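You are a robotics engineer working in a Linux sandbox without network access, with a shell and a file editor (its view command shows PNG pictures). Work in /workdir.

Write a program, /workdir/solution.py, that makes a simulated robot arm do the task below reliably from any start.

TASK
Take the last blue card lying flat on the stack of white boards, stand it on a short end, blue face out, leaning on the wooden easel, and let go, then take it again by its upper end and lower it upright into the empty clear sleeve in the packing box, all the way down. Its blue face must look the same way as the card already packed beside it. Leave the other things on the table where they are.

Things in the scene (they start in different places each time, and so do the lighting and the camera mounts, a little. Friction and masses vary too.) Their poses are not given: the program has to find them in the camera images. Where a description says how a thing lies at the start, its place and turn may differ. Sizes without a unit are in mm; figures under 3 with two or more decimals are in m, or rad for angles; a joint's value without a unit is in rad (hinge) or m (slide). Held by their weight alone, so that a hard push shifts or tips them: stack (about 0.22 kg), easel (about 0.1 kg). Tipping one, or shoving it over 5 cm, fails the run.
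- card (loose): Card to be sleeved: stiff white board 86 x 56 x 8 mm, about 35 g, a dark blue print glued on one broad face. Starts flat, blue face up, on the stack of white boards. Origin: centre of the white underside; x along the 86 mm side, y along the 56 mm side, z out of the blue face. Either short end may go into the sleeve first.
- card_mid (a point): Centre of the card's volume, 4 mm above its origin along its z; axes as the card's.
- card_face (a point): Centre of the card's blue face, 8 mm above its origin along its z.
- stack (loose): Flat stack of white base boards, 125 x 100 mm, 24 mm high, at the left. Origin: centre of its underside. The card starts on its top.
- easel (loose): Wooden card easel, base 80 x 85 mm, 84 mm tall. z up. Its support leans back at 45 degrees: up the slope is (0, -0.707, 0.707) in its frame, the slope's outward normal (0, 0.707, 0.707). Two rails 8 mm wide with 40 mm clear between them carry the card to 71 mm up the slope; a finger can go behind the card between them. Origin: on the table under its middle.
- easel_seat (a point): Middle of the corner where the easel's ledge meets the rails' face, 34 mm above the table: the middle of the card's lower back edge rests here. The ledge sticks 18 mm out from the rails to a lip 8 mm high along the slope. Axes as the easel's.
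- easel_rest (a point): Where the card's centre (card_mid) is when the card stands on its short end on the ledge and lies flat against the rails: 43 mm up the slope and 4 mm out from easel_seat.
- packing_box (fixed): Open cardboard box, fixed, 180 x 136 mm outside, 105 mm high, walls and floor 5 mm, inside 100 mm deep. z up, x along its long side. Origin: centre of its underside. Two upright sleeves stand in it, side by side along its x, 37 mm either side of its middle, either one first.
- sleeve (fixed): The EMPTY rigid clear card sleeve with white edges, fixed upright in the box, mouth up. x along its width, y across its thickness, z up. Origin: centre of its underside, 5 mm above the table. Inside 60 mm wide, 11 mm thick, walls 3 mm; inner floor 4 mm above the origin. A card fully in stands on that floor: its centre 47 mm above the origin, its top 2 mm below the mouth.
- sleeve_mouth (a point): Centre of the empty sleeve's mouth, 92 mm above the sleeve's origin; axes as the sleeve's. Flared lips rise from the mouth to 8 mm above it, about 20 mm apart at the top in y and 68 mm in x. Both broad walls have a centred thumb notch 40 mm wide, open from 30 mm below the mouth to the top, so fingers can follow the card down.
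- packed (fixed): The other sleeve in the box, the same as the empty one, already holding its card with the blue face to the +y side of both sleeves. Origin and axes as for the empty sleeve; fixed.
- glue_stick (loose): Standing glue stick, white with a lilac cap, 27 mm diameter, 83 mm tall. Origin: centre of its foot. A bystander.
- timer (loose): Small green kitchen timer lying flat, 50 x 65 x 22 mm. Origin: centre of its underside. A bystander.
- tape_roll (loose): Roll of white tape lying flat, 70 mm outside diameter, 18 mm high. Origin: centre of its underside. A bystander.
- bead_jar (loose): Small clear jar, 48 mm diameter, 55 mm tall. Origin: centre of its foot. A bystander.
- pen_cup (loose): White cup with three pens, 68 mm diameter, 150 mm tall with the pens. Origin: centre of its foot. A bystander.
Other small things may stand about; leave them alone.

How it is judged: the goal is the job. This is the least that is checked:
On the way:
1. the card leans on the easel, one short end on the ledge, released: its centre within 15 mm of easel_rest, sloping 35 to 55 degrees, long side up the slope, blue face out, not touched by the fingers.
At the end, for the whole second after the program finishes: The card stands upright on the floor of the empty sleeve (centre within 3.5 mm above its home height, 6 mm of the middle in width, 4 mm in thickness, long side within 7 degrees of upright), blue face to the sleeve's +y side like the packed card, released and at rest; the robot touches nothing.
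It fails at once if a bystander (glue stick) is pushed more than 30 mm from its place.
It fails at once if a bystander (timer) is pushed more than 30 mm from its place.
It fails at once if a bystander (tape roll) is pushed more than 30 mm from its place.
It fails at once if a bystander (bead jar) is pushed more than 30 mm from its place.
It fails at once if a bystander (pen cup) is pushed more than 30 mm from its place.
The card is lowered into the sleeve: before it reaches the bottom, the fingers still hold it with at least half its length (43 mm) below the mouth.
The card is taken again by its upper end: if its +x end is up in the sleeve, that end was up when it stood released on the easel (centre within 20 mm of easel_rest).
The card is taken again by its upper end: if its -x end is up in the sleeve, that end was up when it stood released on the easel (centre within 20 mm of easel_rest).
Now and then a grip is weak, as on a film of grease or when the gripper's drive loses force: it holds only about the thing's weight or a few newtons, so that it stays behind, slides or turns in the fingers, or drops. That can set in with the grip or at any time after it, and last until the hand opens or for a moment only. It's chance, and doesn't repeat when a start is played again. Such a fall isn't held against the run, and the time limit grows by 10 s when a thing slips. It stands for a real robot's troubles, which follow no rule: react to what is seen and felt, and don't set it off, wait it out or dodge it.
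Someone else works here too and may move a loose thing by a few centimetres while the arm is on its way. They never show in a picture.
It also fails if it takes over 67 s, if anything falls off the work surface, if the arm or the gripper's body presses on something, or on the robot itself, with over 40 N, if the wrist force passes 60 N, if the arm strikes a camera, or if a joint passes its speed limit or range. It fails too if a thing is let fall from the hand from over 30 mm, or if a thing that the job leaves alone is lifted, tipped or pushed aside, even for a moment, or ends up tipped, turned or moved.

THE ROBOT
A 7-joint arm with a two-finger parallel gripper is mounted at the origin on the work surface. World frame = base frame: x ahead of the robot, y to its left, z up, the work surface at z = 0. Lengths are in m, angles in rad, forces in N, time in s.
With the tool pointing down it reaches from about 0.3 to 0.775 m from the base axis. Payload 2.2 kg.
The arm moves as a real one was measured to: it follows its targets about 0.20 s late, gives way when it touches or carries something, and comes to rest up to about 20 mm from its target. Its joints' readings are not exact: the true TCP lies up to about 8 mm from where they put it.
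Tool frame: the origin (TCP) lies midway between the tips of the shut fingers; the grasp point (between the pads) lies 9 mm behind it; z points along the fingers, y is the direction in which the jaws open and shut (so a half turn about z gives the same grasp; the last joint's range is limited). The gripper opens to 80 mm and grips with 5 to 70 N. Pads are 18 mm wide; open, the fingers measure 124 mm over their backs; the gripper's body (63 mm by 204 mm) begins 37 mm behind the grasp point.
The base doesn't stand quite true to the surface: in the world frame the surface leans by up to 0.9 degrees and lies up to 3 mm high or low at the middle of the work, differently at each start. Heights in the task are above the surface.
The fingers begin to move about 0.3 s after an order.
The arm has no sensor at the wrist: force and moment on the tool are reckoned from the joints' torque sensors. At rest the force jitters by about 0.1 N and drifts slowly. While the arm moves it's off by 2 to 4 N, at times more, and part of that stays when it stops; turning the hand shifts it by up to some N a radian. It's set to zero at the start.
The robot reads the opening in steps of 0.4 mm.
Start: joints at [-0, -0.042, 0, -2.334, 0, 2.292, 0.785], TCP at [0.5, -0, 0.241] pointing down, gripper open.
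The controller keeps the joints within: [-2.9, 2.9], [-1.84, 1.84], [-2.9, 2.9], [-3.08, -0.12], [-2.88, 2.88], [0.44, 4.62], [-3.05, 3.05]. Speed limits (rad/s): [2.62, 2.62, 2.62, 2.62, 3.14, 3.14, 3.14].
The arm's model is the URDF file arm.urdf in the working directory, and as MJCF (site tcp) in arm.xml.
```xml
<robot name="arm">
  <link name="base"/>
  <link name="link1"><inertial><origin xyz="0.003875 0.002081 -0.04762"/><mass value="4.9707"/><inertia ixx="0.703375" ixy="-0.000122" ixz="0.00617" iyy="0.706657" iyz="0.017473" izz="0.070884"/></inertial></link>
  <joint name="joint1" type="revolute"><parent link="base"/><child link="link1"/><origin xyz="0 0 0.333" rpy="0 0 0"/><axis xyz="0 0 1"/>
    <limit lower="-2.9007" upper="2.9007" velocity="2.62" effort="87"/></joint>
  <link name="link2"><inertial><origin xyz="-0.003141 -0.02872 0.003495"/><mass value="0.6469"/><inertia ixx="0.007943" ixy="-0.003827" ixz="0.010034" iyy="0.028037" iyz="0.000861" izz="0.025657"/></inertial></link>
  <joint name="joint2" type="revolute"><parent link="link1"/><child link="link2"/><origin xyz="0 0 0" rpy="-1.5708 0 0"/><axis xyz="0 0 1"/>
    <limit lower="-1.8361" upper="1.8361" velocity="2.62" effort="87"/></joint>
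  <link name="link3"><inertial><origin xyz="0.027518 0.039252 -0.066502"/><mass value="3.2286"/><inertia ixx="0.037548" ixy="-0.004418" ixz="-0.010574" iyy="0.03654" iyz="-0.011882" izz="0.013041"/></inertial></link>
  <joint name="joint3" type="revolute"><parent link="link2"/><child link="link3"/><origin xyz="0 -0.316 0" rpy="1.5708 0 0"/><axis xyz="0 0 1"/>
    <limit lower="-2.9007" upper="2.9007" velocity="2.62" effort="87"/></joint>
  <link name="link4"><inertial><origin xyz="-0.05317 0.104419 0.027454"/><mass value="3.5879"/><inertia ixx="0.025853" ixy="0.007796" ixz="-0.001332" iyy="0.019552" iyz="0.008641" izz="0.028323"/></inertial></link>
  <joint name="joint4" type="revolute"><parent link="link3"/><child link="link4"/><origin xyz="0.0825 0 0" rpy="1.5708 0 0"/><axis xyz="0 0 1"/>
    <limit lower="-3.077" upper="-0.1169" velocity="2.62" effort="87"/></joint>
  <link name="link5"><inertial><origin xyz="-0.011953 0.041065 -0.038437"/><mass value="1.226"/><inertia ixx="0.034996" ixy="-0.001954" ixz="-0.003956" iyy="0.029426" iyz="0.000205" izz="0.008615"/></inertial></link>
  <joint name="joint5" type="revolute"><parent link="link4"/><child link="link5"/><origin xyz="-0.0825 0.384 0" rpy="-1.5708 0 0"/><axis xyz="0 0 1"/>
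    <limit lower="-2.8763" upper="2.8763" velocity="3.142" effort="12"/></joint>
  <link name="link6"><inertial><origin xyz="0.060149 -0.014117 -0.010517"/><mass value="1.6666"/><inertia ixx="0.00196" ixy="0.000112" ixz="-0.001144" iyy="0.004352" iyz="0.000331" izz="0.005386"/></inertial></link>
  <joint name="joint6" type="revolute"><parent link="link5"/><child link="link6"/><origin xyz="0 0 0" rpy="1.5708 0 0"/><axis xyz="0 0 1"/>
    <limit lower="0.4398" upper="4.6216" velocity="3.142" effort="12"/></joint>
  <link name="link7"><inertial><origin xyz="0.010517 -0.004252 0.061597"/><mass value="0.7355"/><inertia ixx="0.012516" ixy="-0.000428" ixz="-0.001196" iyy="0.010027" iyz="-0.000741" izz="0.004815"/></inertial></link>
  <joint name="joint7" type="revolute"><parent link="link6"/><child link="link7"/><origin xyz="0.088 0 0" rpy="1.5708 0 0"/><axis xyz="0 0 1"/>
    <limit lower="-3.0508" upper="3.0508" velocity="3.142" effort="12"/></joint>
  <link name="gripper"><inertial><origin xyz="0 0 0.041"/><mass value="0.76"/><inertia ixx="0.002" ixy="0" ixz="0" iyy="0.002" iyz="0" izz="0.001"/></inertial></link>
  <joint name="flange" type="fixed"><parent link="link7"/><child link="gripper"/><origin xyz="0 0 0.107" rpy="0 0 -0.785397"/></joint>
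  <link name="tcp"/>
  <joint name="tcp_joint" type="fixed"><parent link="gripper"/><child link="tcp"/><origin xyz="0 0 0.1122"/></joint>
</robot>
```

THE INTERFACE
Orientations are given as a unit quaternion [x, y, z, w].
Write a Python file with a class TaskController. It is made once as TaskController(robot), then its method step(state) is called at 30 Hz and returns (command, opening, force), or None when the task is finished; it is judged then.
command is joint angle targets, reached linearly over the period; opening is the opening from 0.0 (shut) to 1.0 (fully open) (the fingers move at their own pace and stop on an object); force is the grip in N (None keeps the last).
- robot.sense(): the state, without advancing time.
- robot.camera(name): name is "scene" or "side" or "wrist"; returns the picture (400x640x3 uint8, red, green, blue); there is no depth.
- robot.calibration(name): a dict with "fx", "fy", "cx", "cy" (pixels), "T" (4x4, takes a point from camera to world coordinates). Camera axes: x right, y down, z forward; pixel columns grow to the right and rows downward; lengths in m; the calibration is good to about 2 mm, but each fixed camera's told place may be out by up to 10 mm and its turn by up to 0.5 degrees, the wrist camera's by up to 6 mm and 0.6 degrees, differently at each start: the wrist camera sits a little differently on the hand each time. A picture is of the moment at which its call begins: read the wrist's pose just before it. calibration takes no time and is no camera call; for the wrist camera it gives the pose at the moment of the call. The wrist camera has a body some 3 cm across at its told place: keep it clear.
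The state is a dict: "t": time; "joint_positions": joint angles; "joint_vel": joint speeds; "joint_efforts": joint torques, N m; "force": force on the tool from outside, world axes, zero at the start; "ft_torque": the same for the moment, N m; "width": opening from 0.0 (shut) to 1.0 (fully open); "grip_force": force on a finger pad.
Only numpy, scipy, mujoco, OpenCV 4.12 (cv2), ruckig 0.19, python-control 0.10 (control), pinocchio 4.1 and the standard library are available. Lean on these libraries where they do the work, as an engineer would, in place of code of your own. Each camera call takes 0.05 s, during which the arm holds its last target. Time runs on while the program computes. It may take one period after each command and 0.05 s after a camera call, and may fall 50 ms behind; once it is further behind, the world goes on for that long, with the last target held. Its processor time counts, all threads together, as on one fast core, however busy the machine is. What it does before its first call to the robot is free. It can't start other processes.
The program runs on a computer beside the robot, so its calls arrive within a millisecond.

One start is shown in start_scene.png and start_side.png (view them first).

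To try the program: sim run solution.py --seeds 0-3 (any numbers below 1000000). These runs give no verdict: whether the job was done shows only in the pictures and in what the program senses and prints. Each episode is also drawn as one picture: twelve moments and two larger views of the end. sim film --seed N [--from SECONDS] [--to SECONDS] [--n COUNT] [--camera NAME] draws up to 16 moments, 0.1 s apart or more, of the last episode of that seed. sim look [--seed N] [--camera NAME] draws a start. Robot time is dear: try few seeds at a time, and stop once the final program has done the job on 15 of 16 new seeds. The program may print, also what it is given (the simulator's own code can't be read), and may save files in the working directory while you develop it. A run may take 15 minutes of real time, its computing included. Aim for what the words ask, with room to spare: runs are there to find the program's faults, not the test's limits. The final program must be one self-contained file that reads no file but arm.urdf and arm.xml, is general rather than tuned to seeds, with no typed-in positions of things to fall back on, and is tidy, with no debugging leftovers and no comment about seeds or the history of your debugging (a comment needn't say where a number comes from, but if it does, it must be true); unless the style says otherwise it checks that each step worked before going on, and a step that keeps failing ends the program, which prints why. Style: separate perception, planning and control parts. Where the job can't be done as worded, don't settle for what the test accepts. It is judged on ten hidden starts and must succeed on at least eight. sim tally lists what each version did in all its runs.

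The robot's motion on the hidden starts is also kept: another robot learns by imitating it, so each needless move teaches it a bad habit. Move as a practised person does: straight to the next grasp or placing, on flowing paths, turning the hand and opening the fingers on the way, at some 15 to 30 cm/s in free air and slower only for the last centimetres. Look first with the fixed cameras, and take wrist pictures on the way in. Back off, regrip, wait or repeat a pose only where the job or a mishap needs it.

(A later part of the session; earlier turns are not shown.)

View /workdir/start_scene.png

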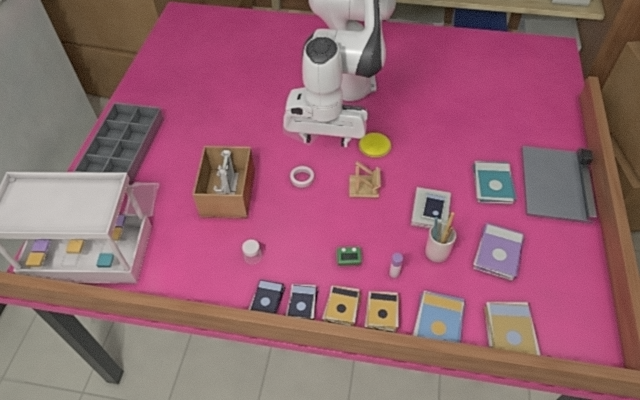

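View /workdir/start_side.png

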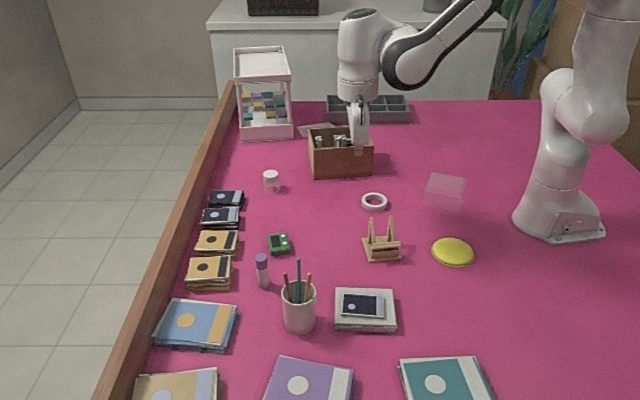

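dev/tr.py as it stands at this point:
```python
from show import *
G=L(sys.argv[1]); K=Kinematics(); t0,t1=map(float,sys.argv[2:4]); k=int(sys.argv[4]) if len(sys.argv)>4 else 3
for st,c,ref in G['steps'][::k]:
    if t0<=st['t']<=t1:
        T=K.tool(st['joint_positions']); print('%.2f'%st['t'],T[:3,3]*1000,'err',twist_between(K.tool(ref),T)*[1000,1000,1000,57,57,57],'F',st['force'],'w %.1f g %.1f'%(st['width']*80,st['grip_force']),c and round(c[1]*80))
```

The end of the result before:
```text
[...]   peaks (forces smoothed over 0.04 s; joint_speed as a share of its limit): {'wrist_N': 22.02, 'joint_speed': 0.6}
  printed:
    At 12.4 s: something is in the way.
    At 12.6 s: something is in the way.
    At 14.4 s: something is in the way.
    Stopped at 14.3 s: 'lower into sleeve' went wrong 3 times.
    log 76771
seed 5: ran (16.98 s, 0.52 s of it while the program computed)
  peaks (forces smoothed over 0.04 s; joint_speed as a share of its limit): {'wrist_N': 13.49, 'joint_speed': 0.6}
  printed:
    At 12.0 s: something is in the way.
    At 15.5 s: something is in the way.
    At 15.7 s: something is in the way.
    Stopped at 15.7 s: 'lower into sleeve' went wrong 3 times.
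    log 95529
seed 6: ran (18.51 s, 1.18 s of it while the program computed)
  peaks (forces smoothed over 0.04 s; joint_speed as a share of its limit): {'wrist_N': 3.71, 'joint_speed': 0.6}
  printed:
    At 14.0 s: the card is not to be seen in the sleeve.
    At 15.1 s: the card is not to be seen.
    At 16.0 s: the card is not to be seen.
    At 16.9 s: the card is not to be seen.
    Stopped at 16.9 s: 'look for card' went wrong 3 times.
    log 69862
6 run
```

```bash
cd /workdir; python dev/show.py 6 8 15 | grep -v sleeves; python dev/show.py 2 8 15;python dev/tr.py 2 11.5 14 2;  python dev/show.py 1 8.5 15; python dev/tr.py 1 12 15 2
```

View /workdir/dev/v.png

```text
8.01 see_easel             1 [474.3  -6.9   4.4  -0.2   0.   12.5] [0.9] 0.006 [482. -21. 132.]
8.01 see_card_on_easel     1 [474.  -10.3  68.9 -40.1  32.2  96.6] [0.9] 0.006 [482. -21. 132.]
8.32 see_easel             1 [469.8  -5.3   0.5  -0.8   0.7  12.5] [0.99] 0.006 [484. -44. 125.]
8.32 see_card_on_easel     1 [470.2  -7.9  65.  -40.1  33.2  96.7] [0.99] 0.006 [484. -44. 125.]
8.64 see_easel             1 [469.3  -4.2   0.4  -0.8   0.8  12.4] [0.95] 0.007 [480. -40. 104.]
8.64 see_card_on_easel     1 [469.9  -6.8  64.9 -40.   33.4  96.6] [0.95] 0.007 [480. -40. 104.]
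8.96 see_easel             1 [469.7  -3.9   1.1  -0.9   1.   12.7] [0.95] 0.006 [474. -24.  88.]
8.96 see_card_on_easel     1 [470.5  -6.3  65.6 -40.1  33.6  96.9] [0.95] 0.006 [474. -24.  88.]
10.12 see_card_held_by_end  0 [ -0.3   4.   24.7  69.3 -69.3  69.3] [0.35, 0.96, -0.68, -10.0, -14.0] 0.008 [476. -32. 109.]
10.44 see_card_held_by_end  0 [ -0.3   4.   24.7  69.3 -69.3  69.3] [1.0, 0.95, -3.92, 3.0, -0.5] 0.008 [470. -74. 176.]
10.76 see_card_held_by_end  0 [ -0.3   4.   24.7  69.3 -69.3  69.3] [0.29, 0.96, -0.88, -9.0, -14.5] 0.006 [ 456. -156.  196.]
10.76 see_box               1 [ 463.6 -313.     7.5   -0.6    0.2    9.9] [42.13999938964844, 182.02000427246094, 52.060001373291016, 45.0, 47.88999938964844] 0.004 [ 456. -156.  196.]
11.07 see_card_held_by_end  1 [ -0.7   4.   30.7  69.  -69.7  69.7] [1.0, 1.0, -1.98, 6.0, -0.5] 0.005 [ 444. -233.  201.]
11.07 see_box               1 [ 462.3 -313.     5.6   -1.     0.8    9.8] [50.900001525878906, 186.89999389648438, 82.77999877929688, 77.5, 78.87999725341797] 0.004 [ 444. -233.  201.]
11.39 see_card_held_by_end  0 [ -0.7   4.   30.7  69.  -69.7  69.7] [0.36, 0.98, -0.41, -13.0, -16.5] 0.004 [ 430. -310.  200.]
11.39 see_box               1 [ 460.7 -312.7    3.4   -0.8    0.6    9.9] None 0.004 [ 430. -310.  200.]
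11.71 see_card_held_by_end  0 [ -0.7   4.   30.7  69.  -69.7  69.7] [0.4, 0.97, -0.74, -13.5, -17.0] 0.005 [ 428. -315.  184.]
11.71 see_box               1 [ 460.7 -312.5    3.4   -0.9    0.6    9.9] None 0.004 [ 428. -315.  184.]
12.03 see_card_held_by_end  0 [ -0.7   4.   30.7  69.  -69.7  69.7] [0.55, 0.96, -2.28, -13.5, -17.0] 0.003 [ 425. -316.  164.]
12.03 see_box               1 [ 460.8 -311.7    3.4   -0.9    0.6    9.9] None 0.004 [ 425. -316.  164.]
12.34 see_card_held_by_end  0 [ -0.7   4.   30.7  69.  -69.7  69.7] [0.99, 0.33, -1.66, -11.0, -21.5] 0.005 [ 426. -316.  124.]
12.34 see_box               1 [ 461.6 -310.3    3.9   -0.8    0.7   10. ] None 0.004 [ 426. -316.  124.]
12.66 see_card_held_by_end  0 [ -0.7   4.   30.7  69.  -69.7  69.7] [0.97, 0.67, -4.95, 16.0, -17.0] 0.005 [ 425. -316.   93.]
12.66 see_box               1 [ 461.5 -309.     4.2   -0.1    0.7   10.1] None 0.004 [ 425. -316.   93.]
8.01 see_easel             1 [489.   13.7  -3.2  -0.3   0.4 -20.1] [0.99] 0.008 [478. -26. 119.]
8.01 see_card_on_easel     1 [487.3  11.1  61.2 -27.2  39.7  66.1] [0.99] 0.008 [478. -26. 119.]
8.32 see_easel             1 [488.8  14.7  -3.4  -0.4   0.6 -19.8] [0.96] 0.008 [480. -18.  97.]
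8.32 see_card_on_easel     1 [487.3  12.2  61.1 -27.4  39.9  66.5] [0.96] 0.008 [480. -18.  97.]
8.64 see_easel             1 [489.1  14.8  -2.7  -0.4   0.6 -19.8] [0.97] 0.006 [482.  -3.  82.]
8.64 see_card_on_easel     1 [487.6  12.3  61.7 -27.4  39.9  66.5] [0.97] 0.006 [482.  -3.  82.]
9.78 see_card_held_by_end  1 [ -0.1   4.   25.8  69.3 -69.2  69.2] [0.99, 0.88, -1.56, 1.5, 0.0] 0.009 [482. -12. 104.]
10.09 see_card_held_by_end  0 [ -0.1   4.   25.8  69.3 -69.2  69.2] [0.99, 0.99, -2.25, 1.0, 0.5] 0.010 [500. -36. 164.]
10.41 see_card_held_by_end  0 [ -0.1   4.   25.8  69.3 -69.2  69.2] [0.94, 1.0, -2.99, 1.0, 0.0] 0.008 [ 536. -101.  192.]
10.41 see_sleeves           0 [ 598.4 -295.5    2.3    0.    -0.2    4.7] None 0.000 [ 536. -101.  192.]
10.41 see_box               1 [ 598.4 -295.5    2.3    0.    -0.2    4.7] None 0.004 [ 536. -101.  192.]
10.72 see_card_held_by_end  0 [ -0.1   4.   25.8  69.3 -69.2  69.2] [0.96, 1.0, -2.56, 1.0, 0.0] 0.007 [ 576. -168.  203.]
10.72 see_sleeves           0 [ 598.1 -295.7    1.    -0.5   -0.5    4.5] [138.85000610351562, 73.5999984741211, 44.72999954223633, 36.61000061035156, 32.939998626708984] 0.004 [ 576. -168.  203.]
10.72 see_box               1 [ 598.1 -295.7    1.    -0.5   -0.5    4.5] [138.85000610351562, 73.5999984741211, 44.72999954223633, 36.61000061035156, 32.939998626708984] 0.008 [ 576. -168.  203.]
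11.04 see_card_held_by_end  0 [ -0.1   4.   25.8  69.3 -69.2  69.2] [1.0, 0.99, -3.34, 0.5, 0.0] 0.006 [ 613. -248.  199.]
11.04 see_sleeves           0 [ 597.  -294.7    0.3   -0.1   -0.5    4.4] None 0.000 [ 613. -248.  199.]
11.04 see_box               1 [ 597.  -294.7    0.3   -0.1   -0.5    4.4] None 0.004 [ 613. -248.  199.]
11.36 see_card_held_by_end  0 [ -0.1   4.   25.8  69.3 -69.2  69.2] [0.99, 1.0, -2.75, 1.0, 0.5] 0.007 [ 633. -292.  187.]
11.36 see_sleeves           0 [ 595.6 -294.    -2.3   -0.1   -0.3    4.4] None 0.000 [ 633. -292.  187.]
11.36 see_box               1 [ 595.6 -294.    -2.3   -0.1   -0.3    4.4] None 0.008 [ 633. -292.  187.]
11.68 see_card_held_by_end  0 [ -0.1   4.   25.8  69.3 -69.2  69.2] [1.0, 1.0, -3.72, 0.0, -1.0] 0.003 [ 632. -291.  168.]
11.68 see_sleeves           0 [ 595.6 -293.5   -2.2   -0.1   -0.4    4.4] None 0.000 [ 632. -291.  168.]
11.68 see_box               1 [ 595.6 -293.5   -2.2   -0.1   -0.4    4.4] None 0.004 [ 632. -291.  168.]
11.99 see_card_held_by_end  0 [ -0.1   4.   25.8  69.3 -69.2  69.2] [0.86, 0.64, -3.43, 1.5, -11.0] 0.009 [ 631. -291.  142.]
11.99 see_sleeves           0 [ 595.7 -292.9   -2.5   -0.3   -0.5    4.4] None 0.000 [ 631. -291.  142.]
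11.99 see_box               1 [ 595.7 -292.9   -2.5   -0.3   -0.5    4.4] None 0.004 [ 631. -291.  142.]
12.31 see_card_held_by_end  0 [ -0.1   4.   25.8  69.3 -69.2  69.2] [1.0, 0.97, -5.5, 3.0, -23.5] 0.008 [ 632. -290.  101.]
12.31 see_sleeves           0 [ 595.9 -291.9   -2.3   -0.4   -0.7    4.6] None 0.000 [ 632. -290.  101.]
12.31 see_box               1 [ 595.9 -291.9   -2.3   -0.4   -0.7    4.6] None 0.004 [ 632. -290.  101.]
12.62 see_card_held_by_end  1 [-21.5   4.   37.   55.6 -87.2  87.2] [1.0, 0.59, -0.45, 16.0, -25.0] 0.005 [ 632. -289.   79.]
12.62 see_sleeves           0 [ 596.  -291.4   -2.    -0.6   -0.8    4.6] None 0.000 [ 632. -289.   79.]
12.62 see_box               1 [ 596.  -291.4   -2.    -0.6   -0.8    4.6] None 0.006 [ 632. -289.   79.]
12.94 see_card_held_by_end  1 [-27.9   4.   31.8  50.1 -93.1  93.1] [1.0, 1.0, 7.65, -1.5, -8.5] 0.008 [ 631. -288.   90.]
12.94 see_sleeves           0 [ 596.5 -291.3   -0.9   -0.4   -0.9    4.6] None 0.000 [ 631. -288.   90.]
12.94 see_box               1 [ 596.5 -291.3   -0.9   -0.4   -0.9    4.6] None 0.007 [ 631. -288.   90.]
13.32 see_sleeves           0 [ 594.4 -291.3   -2.4   -0.     0.     4.5] None 0.000 [ 626. -287.  175.]
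13.32 see_box               1 [ 594.4 -291.3   -2.4   -0.     0.     4.5] None 0.005 [ 626. -287.  175.]
13.54 see_sleeves           0 [ 595.6 -291.6   -2.1   -0.    -0.2    4.5] None 0.000 [ 625. -285.  172.]
13.54 see_box               1 [ 595.6 -291.6   -2.1   -0.    -0.2    4.5] None 0.005 [ 625. -285.  172.]
11.56 [ 632.2 -290.1  171.8] err [-0.6  1.3 -0.9 -0.   0.2  0. ] F [-0.5 -0.1 -0.5] w 7.7 g 25.0 0
11.62 [ 632.  -290.5  168.2] err [-0.3  0.7  2.6 -0.1  0.1  0. ] F [1.1 0.4 0.2] w 7.7 g 25.0 0
11.74 [ 631.4 -291.2  161.3] err [-0.7 -0.  -0.1 -0.   0.1 -0. ] F [0.8 0.5 0.5] w 7.7 g 25.0 0
11.81 [ 631.1 -291.3  156.7] err [-0.8 -0.2  0.2 -0.   0.1 -0. ] F [ 0.7 -0.6  1.1] w 7.7 g 25.0 0
11.88 [ 630.9 -291.   150.4] err [-0.8  0.   0.2 -0.   0.1 -0. ] F [ 0.1 -1.2  1.8] w 7.7 g 25.0 0
11.94 [ 631.  -290.6  142.3] err [-0.9  0.4  6.2 -0.   0.2 -0. ] F [ 0.9 -1.2  0.4] w 7.7 g 25.0 0
12.06 [ 631.1 -290.   126.2] err [-0.7  0.9 -1.3 -0.   0.2 -0. ] F [-0.3 -1.1 -0.6] w 7.7 g 25.0 0
12.12 [ 631.2 -289.9  117.4] err [-0.7  0.9 -1.4 -0.   0.2 -0. ] F [ 0.3  0.4 -0.9] w 7.7 g 25.0 0
12.19 [ 631.4 -289.8  109. ] err [-0.5  0.8 -1.1 -0.   0.2 -0. ] F [ 0.1 -1.   0.9] w 7.7 g 25.0 0
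12.26 [ 631.7 -289.5  101.1] err [-0.2  0.6  5.2  0.   0.2  0. ] F [-0.3 -1.  -1.1] w 7.7 g 25.0 0
12.38 [ 631.9 -289.2   89.2] err [ 0.   0.6 -0.3 -0.1  0.1  0.1] F [-0.6 -0.3 -0.4] w 7.7 g 25.0 0
12.44 [ 631.8 -289.1   84.4] err [-0.1  0.5 -0.6 -0.1  0.1  0.1] F [ 1.   0.1 -0.2] w 7.7 g 25.0 0
12.51 [ 631.8 -289.    81.2] err [-0.1  0.5 -0.4 -0.1  0.2  0.1] F [ 1.2 -0.5 -0.3] w 7.7 g 25.0 0
12.57 [ 631.7 -288.8   78.8] err [-0.2  0.1  1.5 -0.   0.2  0. ] F [-0.4 -0.3 -0.4] w 7.7 g 25.0 0
12.69 [ 631.3 -288.5   75.6] err [-0.6  0.1 -0.3 -0.1  0.1 -0. ] F [ 0.1 -1.6  0.9] w 7.7 g 25.0 0
12.76 [ 632.1 -288.5   76.4] err [ 0.1 -0.  -0.3 -0.1  0.1 -0. ] F [-0.2 -0.8 -1.4] w 7.7 g 25.0 0
12.82 [ 632.2 -288.1   80.9] err [-0.   0.2 -1.2 -0.   0.2  0. ] F [-2.4 -0.1 -3.4] w 7.7 g 25.0 0
12.89 [ 630.7 -287.9   90.1] err [ -2.2  -0.2 -14.5  -0.1   2.8   0. ] F [-2.2 -1.  -5.3] w 7.7 g 25.0 0
13.01 [ 627.5 -288.9  116.8] err [-5.7 -1.6 -5.2  0.3  0.9  0. ] F [-2.2 -1.2 -4.2] w 7.7 g 25.0 0
13.07 [ 626.2 -289.4  134.1] err [-7.5 -2.5 -5.6  0.2  1.3 -0. ] F [-4.4 -2.3 -2.1] w 7.7 g 25.0 0
13.14 [ 627.4 -288.6  151.4] err [0. 0. 0. 0. 0. 0.] F [-5.  -1.1 -0.9] w 7.7 g 25.0 0
13.21 [ 629.8 -287.5  167.9] err [ 2.5  1.2 16.5  0.5 -4.9  0.1] F [-0.6 -1.1 -0. ] w 7.7 g 25.0 0
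13.28 [ 626.  -287.2  175.5] err [-1.7  1.3 22.5  0.7 -5.1  0.7] F [0.2 0.9 2.3] w 7.7 g 25.0 0
13.39 [ 620.1 -290.2  171. ] err [ 1.  -0.  -0.4 -0.2  0.3 -0.2] F [ 2.  -0.8  3.4] w 7.7 g 25.0 0
13.46 [ 624.6 -286.8  172. ] err [ 5.4  3.4  0.6 -0.  -0.9 -0.3] F [ 0.8 -0.1  1.6] w 7.7 g 25.0 0
8.72 see_easel             1 [540.4 -16.5  -0.8  -0.8   0.8  -7.8] [0.99] 0.007 [540. -39. 106.]
8.72 see_card_on_easel     1 [540.1 -19.   63.6 -32.2  38.   77.8] [0.99] 0.007 [540. -39. 106.]
9.04 see_easel             1 [540.7 -16.3  -0.3  -1.    0.8  -7.6] [0.99] 0.009 [539. -27.  90.]
9.04 see_card_on_easel     1 [540.5 -18.6  64.2 -32.4  38.2  77.9] [0.99] 0.009 [539. -27.  90.]
10.44 see_card_held_by_end  1 [  0.5   4.   26.1  69.3 -69.2  69.2] [0.96, 0.96, -1.65, 2.5, 0.0] 0.008 [541. -37. 114.]
10.76 see_card_held_by_end  1 [  0.5   4.   26.1  69.3 -69.2  69.2] [0.56, 0.99, -1.19, 0.0, 0.0] 0.003 [557. -74. 179.]
10.76 see_sleeves           0 [ 575.6 -254.5    4.6   -0.7   -0.    -1.6] None 0.000 [557. -74. 179.]
10.76 see_box               1 [ 575.6 -254.5    4.6   -0.7   -0.    -1.6] None 0.004 [557. -74. 179.]
11.07 see_card_held_by_end  1 [  0.5   4.   26.1  69.3 -69.2  69.2] [1.0, 0.99, -1.59, 0.0, 0.0] 0.008 [ 579. -149.  204.]
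11.07 see_sleeves           0 [ 576.3 -254.3    4.2   -0.9    0.4   -1.7] [177.27000427246094, 71.72000122070312, 77.7300033569336, 72.19000244140625, 75.25] 0.000 [ 579. -149.  204.]
11.07 see_box               1 [ 576.3 -254.3    4.2   -0.9    0.4   -1.7] [177.27000427246094, 71.72000122070312, 77.7300033569336, 72.19000244140625, 75.25] 0.008 [ 579. -149.  204.]
11.39 see_card_held_by_end  1 [  0.5   4.   26.1  69.3 -69.2  69.2] [1.0, 0.97, -0.88, 0.0, 0.0] 0.004 [ 604. -224.  202.]
11.39 see_sleeves           0 [ 575.5 -253.2    3.3   -0.2    0.3   -1.7] None 0.004 [ 604. -224.  202.]
11.39 see_box               1 [ 575.5 -253.2    3.3   -0.2    0.3   -1.7] None 0.008 [ 604. -224.  202.]
11.71 see_card_held_by_end  1 [  0.5   4.   26.1  69.3 -69.2  69.2] [1.0, 0.97, -1.59, 0.0, 0.0] 0.004 [ 614. -253.  184.]
11.71 see_sleeves           0 [ 575.2 -253.1    1.6   -0.1    0.2   -1.7] None 0.000 [ 614. -253.  184.]
11.71 see_box               1 [ 575.2 -253.1    1.6   -0.1    0.2   -1.7] None 0.007 [ 614. -253.  184.]
12.03 see_card_held_by_end  0 [  0.5   4.   26.1  69.3 -69.2  69.2] [0.75, 0.99, -2.41, -2.0, -3.0] 0.006 [ 612. -253.  166.]
12.03 see_sleeves           0 [ 574.8 -252.5    1.7   -0.2    0.4   -1.7] None 0.000 [ 612. -253.  166.]
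12.03 see_box               1 [ 574.8 -252.5    1.7   -0.2    0.4   -1.7] None 0.008 [ 612. -253.  166.]
12.34 see_card_held_by_end  0 [  0.5   4.   26.1  69.3 -69.2  69.2] [0.34, 0.97, -1.66, -16.0, -16.5] 0.008 [ 611. -253.  133.]
12.34 see_sleeves           0 [ 575.  -251.8    1.7   -0.4    0.2   -1.6] None 0.000 [ 611. -253.  133.]
12.34 see_box               1 [ 575.  -251.8    1.7   -0.4    0.2   -1.6] None 0.008 [ 611. -253.  133.]
12.66 see_card_held_by_end  0 [  0.5   4.   26.1  69.3 -69.2  69.2] [0.83, 0.98, -6.09, 4.5, -20.5] 0.010 [ 612. -252.   94.]
12.66 see_sleeves           0 [ 575.3 -251.3    2.    -0.8    0.1   -1.5] None 0.000 [ 612. -252.   94.]
12.66 see_box               1 [ 575.3 -251.3    2.    -0.8    0.1   -1.5] None 0.006 [ 612. -252.   94.]
12.97 see_card_held_by_end  1 [-20.7   4.   37.7  55.9 -86.9  86.9] [1.0, 0.8, -0.01, 16.0, -24.5] 0.004 [ 612. -252.   80.]
12.97 see_sleeves           0 [ 575.4 -250.8    2.1   -0.9    0.1   -1.6] None 0.000 [ 612. -252.   80.]
12.97 see_box               1 [ 575.4 -250.8    2.1   -0.9    0.1   -1.6] None 0.004 [ 612. -252.   80.]
13.29 see_card_held_by_end  1 [-26.9   4.   33.9  50.8 -92.4  92.4] [1.0, 1.0, 6.82, -0.5, -8.0] 0.004 [ 612. -251.   94.]
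13.29 see_sleeves           0 [ 576.1 -250.5    2.2   -0.4   -0.1   -1.6] None 0.000 [ 612. -251.   94.]
13.29 see_box               1 [ 576.1 -250.5    2.2   -0.4   -0.1   -1.6] None 0.004 [ 612. -251.   94.]
13.64 see_sleeves           0 [ 575.7 -250.     1.3   -0.     0.2   -1.5] None 0.000 [ 606. -249.  173.]
13.64 see_box               1 [ 575.7 -250.     1.3   -0.     0.2   -1.5] None 0.005 [ 606. -249.  173.]
13.89 see_sleeves           0 [ 576.1 -250.2    1.8   -0.     0.1   -1.5] None 0.000 [ 609. -246.  173.]
13.89 see_box               1 [ 576.1 -250.2    1.8   -0.     0.1   -1.5] None 0.006 [ 609. -246.  173.]
14.21 see_card_held_by_end  1 [-27.3   4.   32.2  50.4 -92.7  92.7] [1.0, 1.0, 7.54, -1.5, -0.5] 0.005 [ 617. -250.  202.]
14.21 see_sleeves           0 [ 575.7 -250.3    1.7   -0.     0.1   -1.6] None 0.000 [ 617. -250.  202.]
14.21 see_box               1 [ 575.7 -250.3    1.7   -0.     0.1   -1.6] None 0.003 [ 617. -250.  202.]
14.53 see_card_held_by_end  1 [-27.3   4.   31.7  50.4 -92.7  92.7] [1.0, 1.0, 7.82, -0.5, 0.0] 0.008 [ 616. -250.  196.]
14.53 see_sleeves           0 [ 575.7 -250.4    1.8   -0.1    0.1   -1.5] None 0.000 [ 616. -250.  196.]
14.53 see_box               1 [ 575.7 -250.4    1.8   -0.1    0.1   -1.5] None 0.004 [ 616. -250.  196.]
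14.84 see_card_held_by_end  1 [-27.3   4.   31.7  50.4 -92.7  92.7] [1.0, 1.0, 7.83, 0.0, 0.0] 0.007 [ 618. -251.  176.]
14.84 see_sleeves           0 [ 575.7 -250.     1.8   -0.1    0.1   -1.5] None 0.000 [ 618. -251.  176.]
14.84 see_box               1 [ 575.7 -250.     1.8   -0.1    0.1   -1.5] None 0.004 [ 618. -251.  176.]
12.06 [ 611.7 -253.8  160.4] err [-0.8 -0.1  0.   0.   0.1 -0. ] F [0.3 0.6 1.7] w 7.7 g 25.0 0
12.12 [ 611.3 -254.   154.1] err [-1.1 -0.3  0.1  0.   0.1 -0. ] F [0.2 0.8 0.5] w 7.7 g 25.0 0
12.19 [ 611.2 -253.8  146.5] err [-1.1 -0.1  0.2  0.   0.1 -0. ] F [0.1 1.8 1.1] w 7.7 g 25.0 0
12.26 [ 611.3 -253.4  137.6] err [-0.9  0.4 -0.2  0.   0.1  0. ] F [ 0.  -0.   0.3] w 7.7 g 25.0 0
12.38 [ 611.7 -252.8  121.6] err [-0.5  0.8 -1.  -0.   0.1  0. ] F [-0.3  0.8  0.1] w 7.7 g 25.0 0
12.44 [ 611.6 -252.7  112.7] err [-0.4  0.8 -1.3 -0.   0.2  0. ] F [-0.2  0.3  0.6] w 7.7 g 25.0 0
12.51 [ 611.7 -252.5  104.5] err [-0.3  0.8 -1.  -0.   0.2  0. ] F [0.4 1.5 1.7] w 7.7 g 25.0 0
12.57 [ 611.8 -252.2   97.3] err [-0.2  0.7 -0.7 -0.   0.2  0. ] F [-0.5  2.1  0. ] w 7.7 g 25.0 0
12.69 [ 611.8 -252.    88.7] err [-0.1  0.4 -0.3 -0.1  0.1  0. ] F [ 0.   1.  -0.7] w 7.7 g 25.0 0
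12.76 [ 611.8 -251.9   85.8] err [-0.1  0.3  0.  -0.1  0.1  0.1] F [-1.4  0.9  0.8] w 7.7 g 25.0 0
12.82 [ 611.8 -251.8   83.4] err [-0.1  0.2  0.3 -0.   0.1  0.1] F [1.3 0.8 0.5] w 7.7 g 25.0 0
12.89 [ 611.6 -251.7   81.3] err [-0.3  0.1  0.3  0.   0.1  0. ] F [ 1.4  0.6 -0.4] w 7.7 g 25.0 0
13.01 [ 611.3 -251.2   78.9] err [-0.7  0.1 -0.3  0.   0.1 -0. ] F [ 0.6 -1.2  0.8] w 7.7 g 25.0 0
13.07 [ 611.3 -251.1   78.7] err [-0.6  0.1 -0.9  0.   0.1 -0. ] F [ 0.5  0.3 -0.2] w 7.7 g 25.0 0
13.14 [ 612.1 -251.2   81.1] err [-0.1 -0.  -1.8 -0.   0.2 -0. ] F [ 0.4  0.5 -2.3] w 7.7 g 25.0 0
13.21 [ 612.4 -250.9   88.3] err [-0.3  0.1 -2.8  0.   0.3  0. ] F [-1.1  0.8 -2.3] w 7.7 g 25.0 0
13.32 [ 609.6 -250.4  112.3] err [-4.1 -0.1 -5.   0.3  0.9  0. ] F [-2.1  0.7 -4. ] w 7.7 g 25.0 0
13.39 [ 607.3 -250.7  129.9] err [-7.1 -0.8 -5.2  0.3  1.3  0. ] F [-5.2  2.  -1.9] w 7.7 g 25.0 0
13.46 [ 607.8 -250.4  147.7] err [0. 0. 0. 0. 0. 0.] F [-4.2  1.  -1.7] w 7.7 g 25.0 0
13.53 [ 609.8 -249.4  164.8] err [ 2.   1.  17.1  0.2 -4.6  0.1] F [-2.3  0.9 -2.5] w 7.7 g 25.0 0
13.59 [ 605.6 -248.8  172.7] err [-2.5  1.6 23.4  0.4 -4.8  0.6] F [-1.4  0.1  2.2] w 7.7 g 25.0 0
13.71 [ 602.8 -250.1  170.7] err [0. 0. 0. 0. 0. 0.] F [2.4 1.6 3.2] w 7.7 g 25.0 0
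13.78 [ 608.  -247.5  172. ] err [ 5.3  2.7  1.3  0.1 -1.7 -0.1] F [ 0.3 -0.9 -0.6] w 7.7 g 25.0 0
13.84 [ 609.3 -245.8  173.3] err [ 5.9  4.2  1.4  0.2 -2.6  0.3] F [ 1.4  1.4 -1.5] w 7.7 g 25.0 0
13.96 [ 606.6 -248.1  175.3] err [ 1.1  1.5 -0.8  0.1 -0.8  0.1] F [-0.5  1.6  0.4] w 7.7 g 25.0 0
14.03 [ 607.2 -249.3  180.6] err [-2.  -0.3 -3.4  0.   0.9 -0.1] F [-1.6  0.3 -2.4] w 7.7 g 25.0 0
14.09 [ 612.6 -249.3  191.5] err [-0.7 -0.2 -2.9  0.2  0.8 -0. ] F [-0.9  2.  -1. ] w 7.7 g 25.0 0
14.16 [ 616.9 -249.8  202.1] err [-0.2  0.9 -4.8  0.4  2.   0.2] F [-2.   1.4  1.8] w 7.7 g 25.0 0
14.28 [ 618.4 -250.6  208.2] err [ 0.7  0.5  0.5  0.  -0.3  0.2] F [-3.3  0.8  0.4] w 7.7 g 25.0 0
14.34 [ 617.1 -250.4  205.8] err [-0.8  0.8  0.7 -0.  -0.1  0.2] F [-2.7 -0.   1.2] w 7.7 g 25.0 0
14.41 [ 616.4 -250.3  201.1] err [-1.7  0.9 -0.1  0.1  0.2  0.2] F [-1.1  1.8  1.5] w 7.7 g 25.0 0
14.47 [ 616.3 -250.4  196.2] err [-1.9  0.8  2.   0.1  0.4  0.2] F [-1.8  0.5  1. ] w 7.7 g 25.0 0
14.59 [ 617.1 -250.5  188.3] err [-1.1  0.8 -1.9  0.1  0.3  0.1] F [-1.1  2.3  0.6] w 7.7 g 25.0 0
14.66 [ 617.5 -250.5  184.2] err [-0.8  0.8 -2.   0.1  0.3  0.1] F [-2.1  0.5  0.3] w 7.7 g 25.0 0
14.72 [ 617.8 -250.6  180.3] err [-0.6  0.7 -1.8  0.1  0.2  0.1] F [-1.1  0.3  1.4] w 7.7 g 25.0 0
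14.79 [ 618.  -250.6  175.9] err [-0.7  0.7  2.9  0.1  0.2  0.1] F [-1.1  0.5  1.5] w 7.7 g 25.0 0
14.91 [ 618.3 -251.6  166.6] err [-0.5 -0.3  0.7 -0.1 -0.   0. ] F [-14.5   4.2  21.1] w 7.7 g 25.2 0
14.97 [ 618.8 -252.   166.6] err [0. 0. 0. 0. 0. 0.] F [-11.6   4.   16.8] w 7.7 g 25.2 None
```

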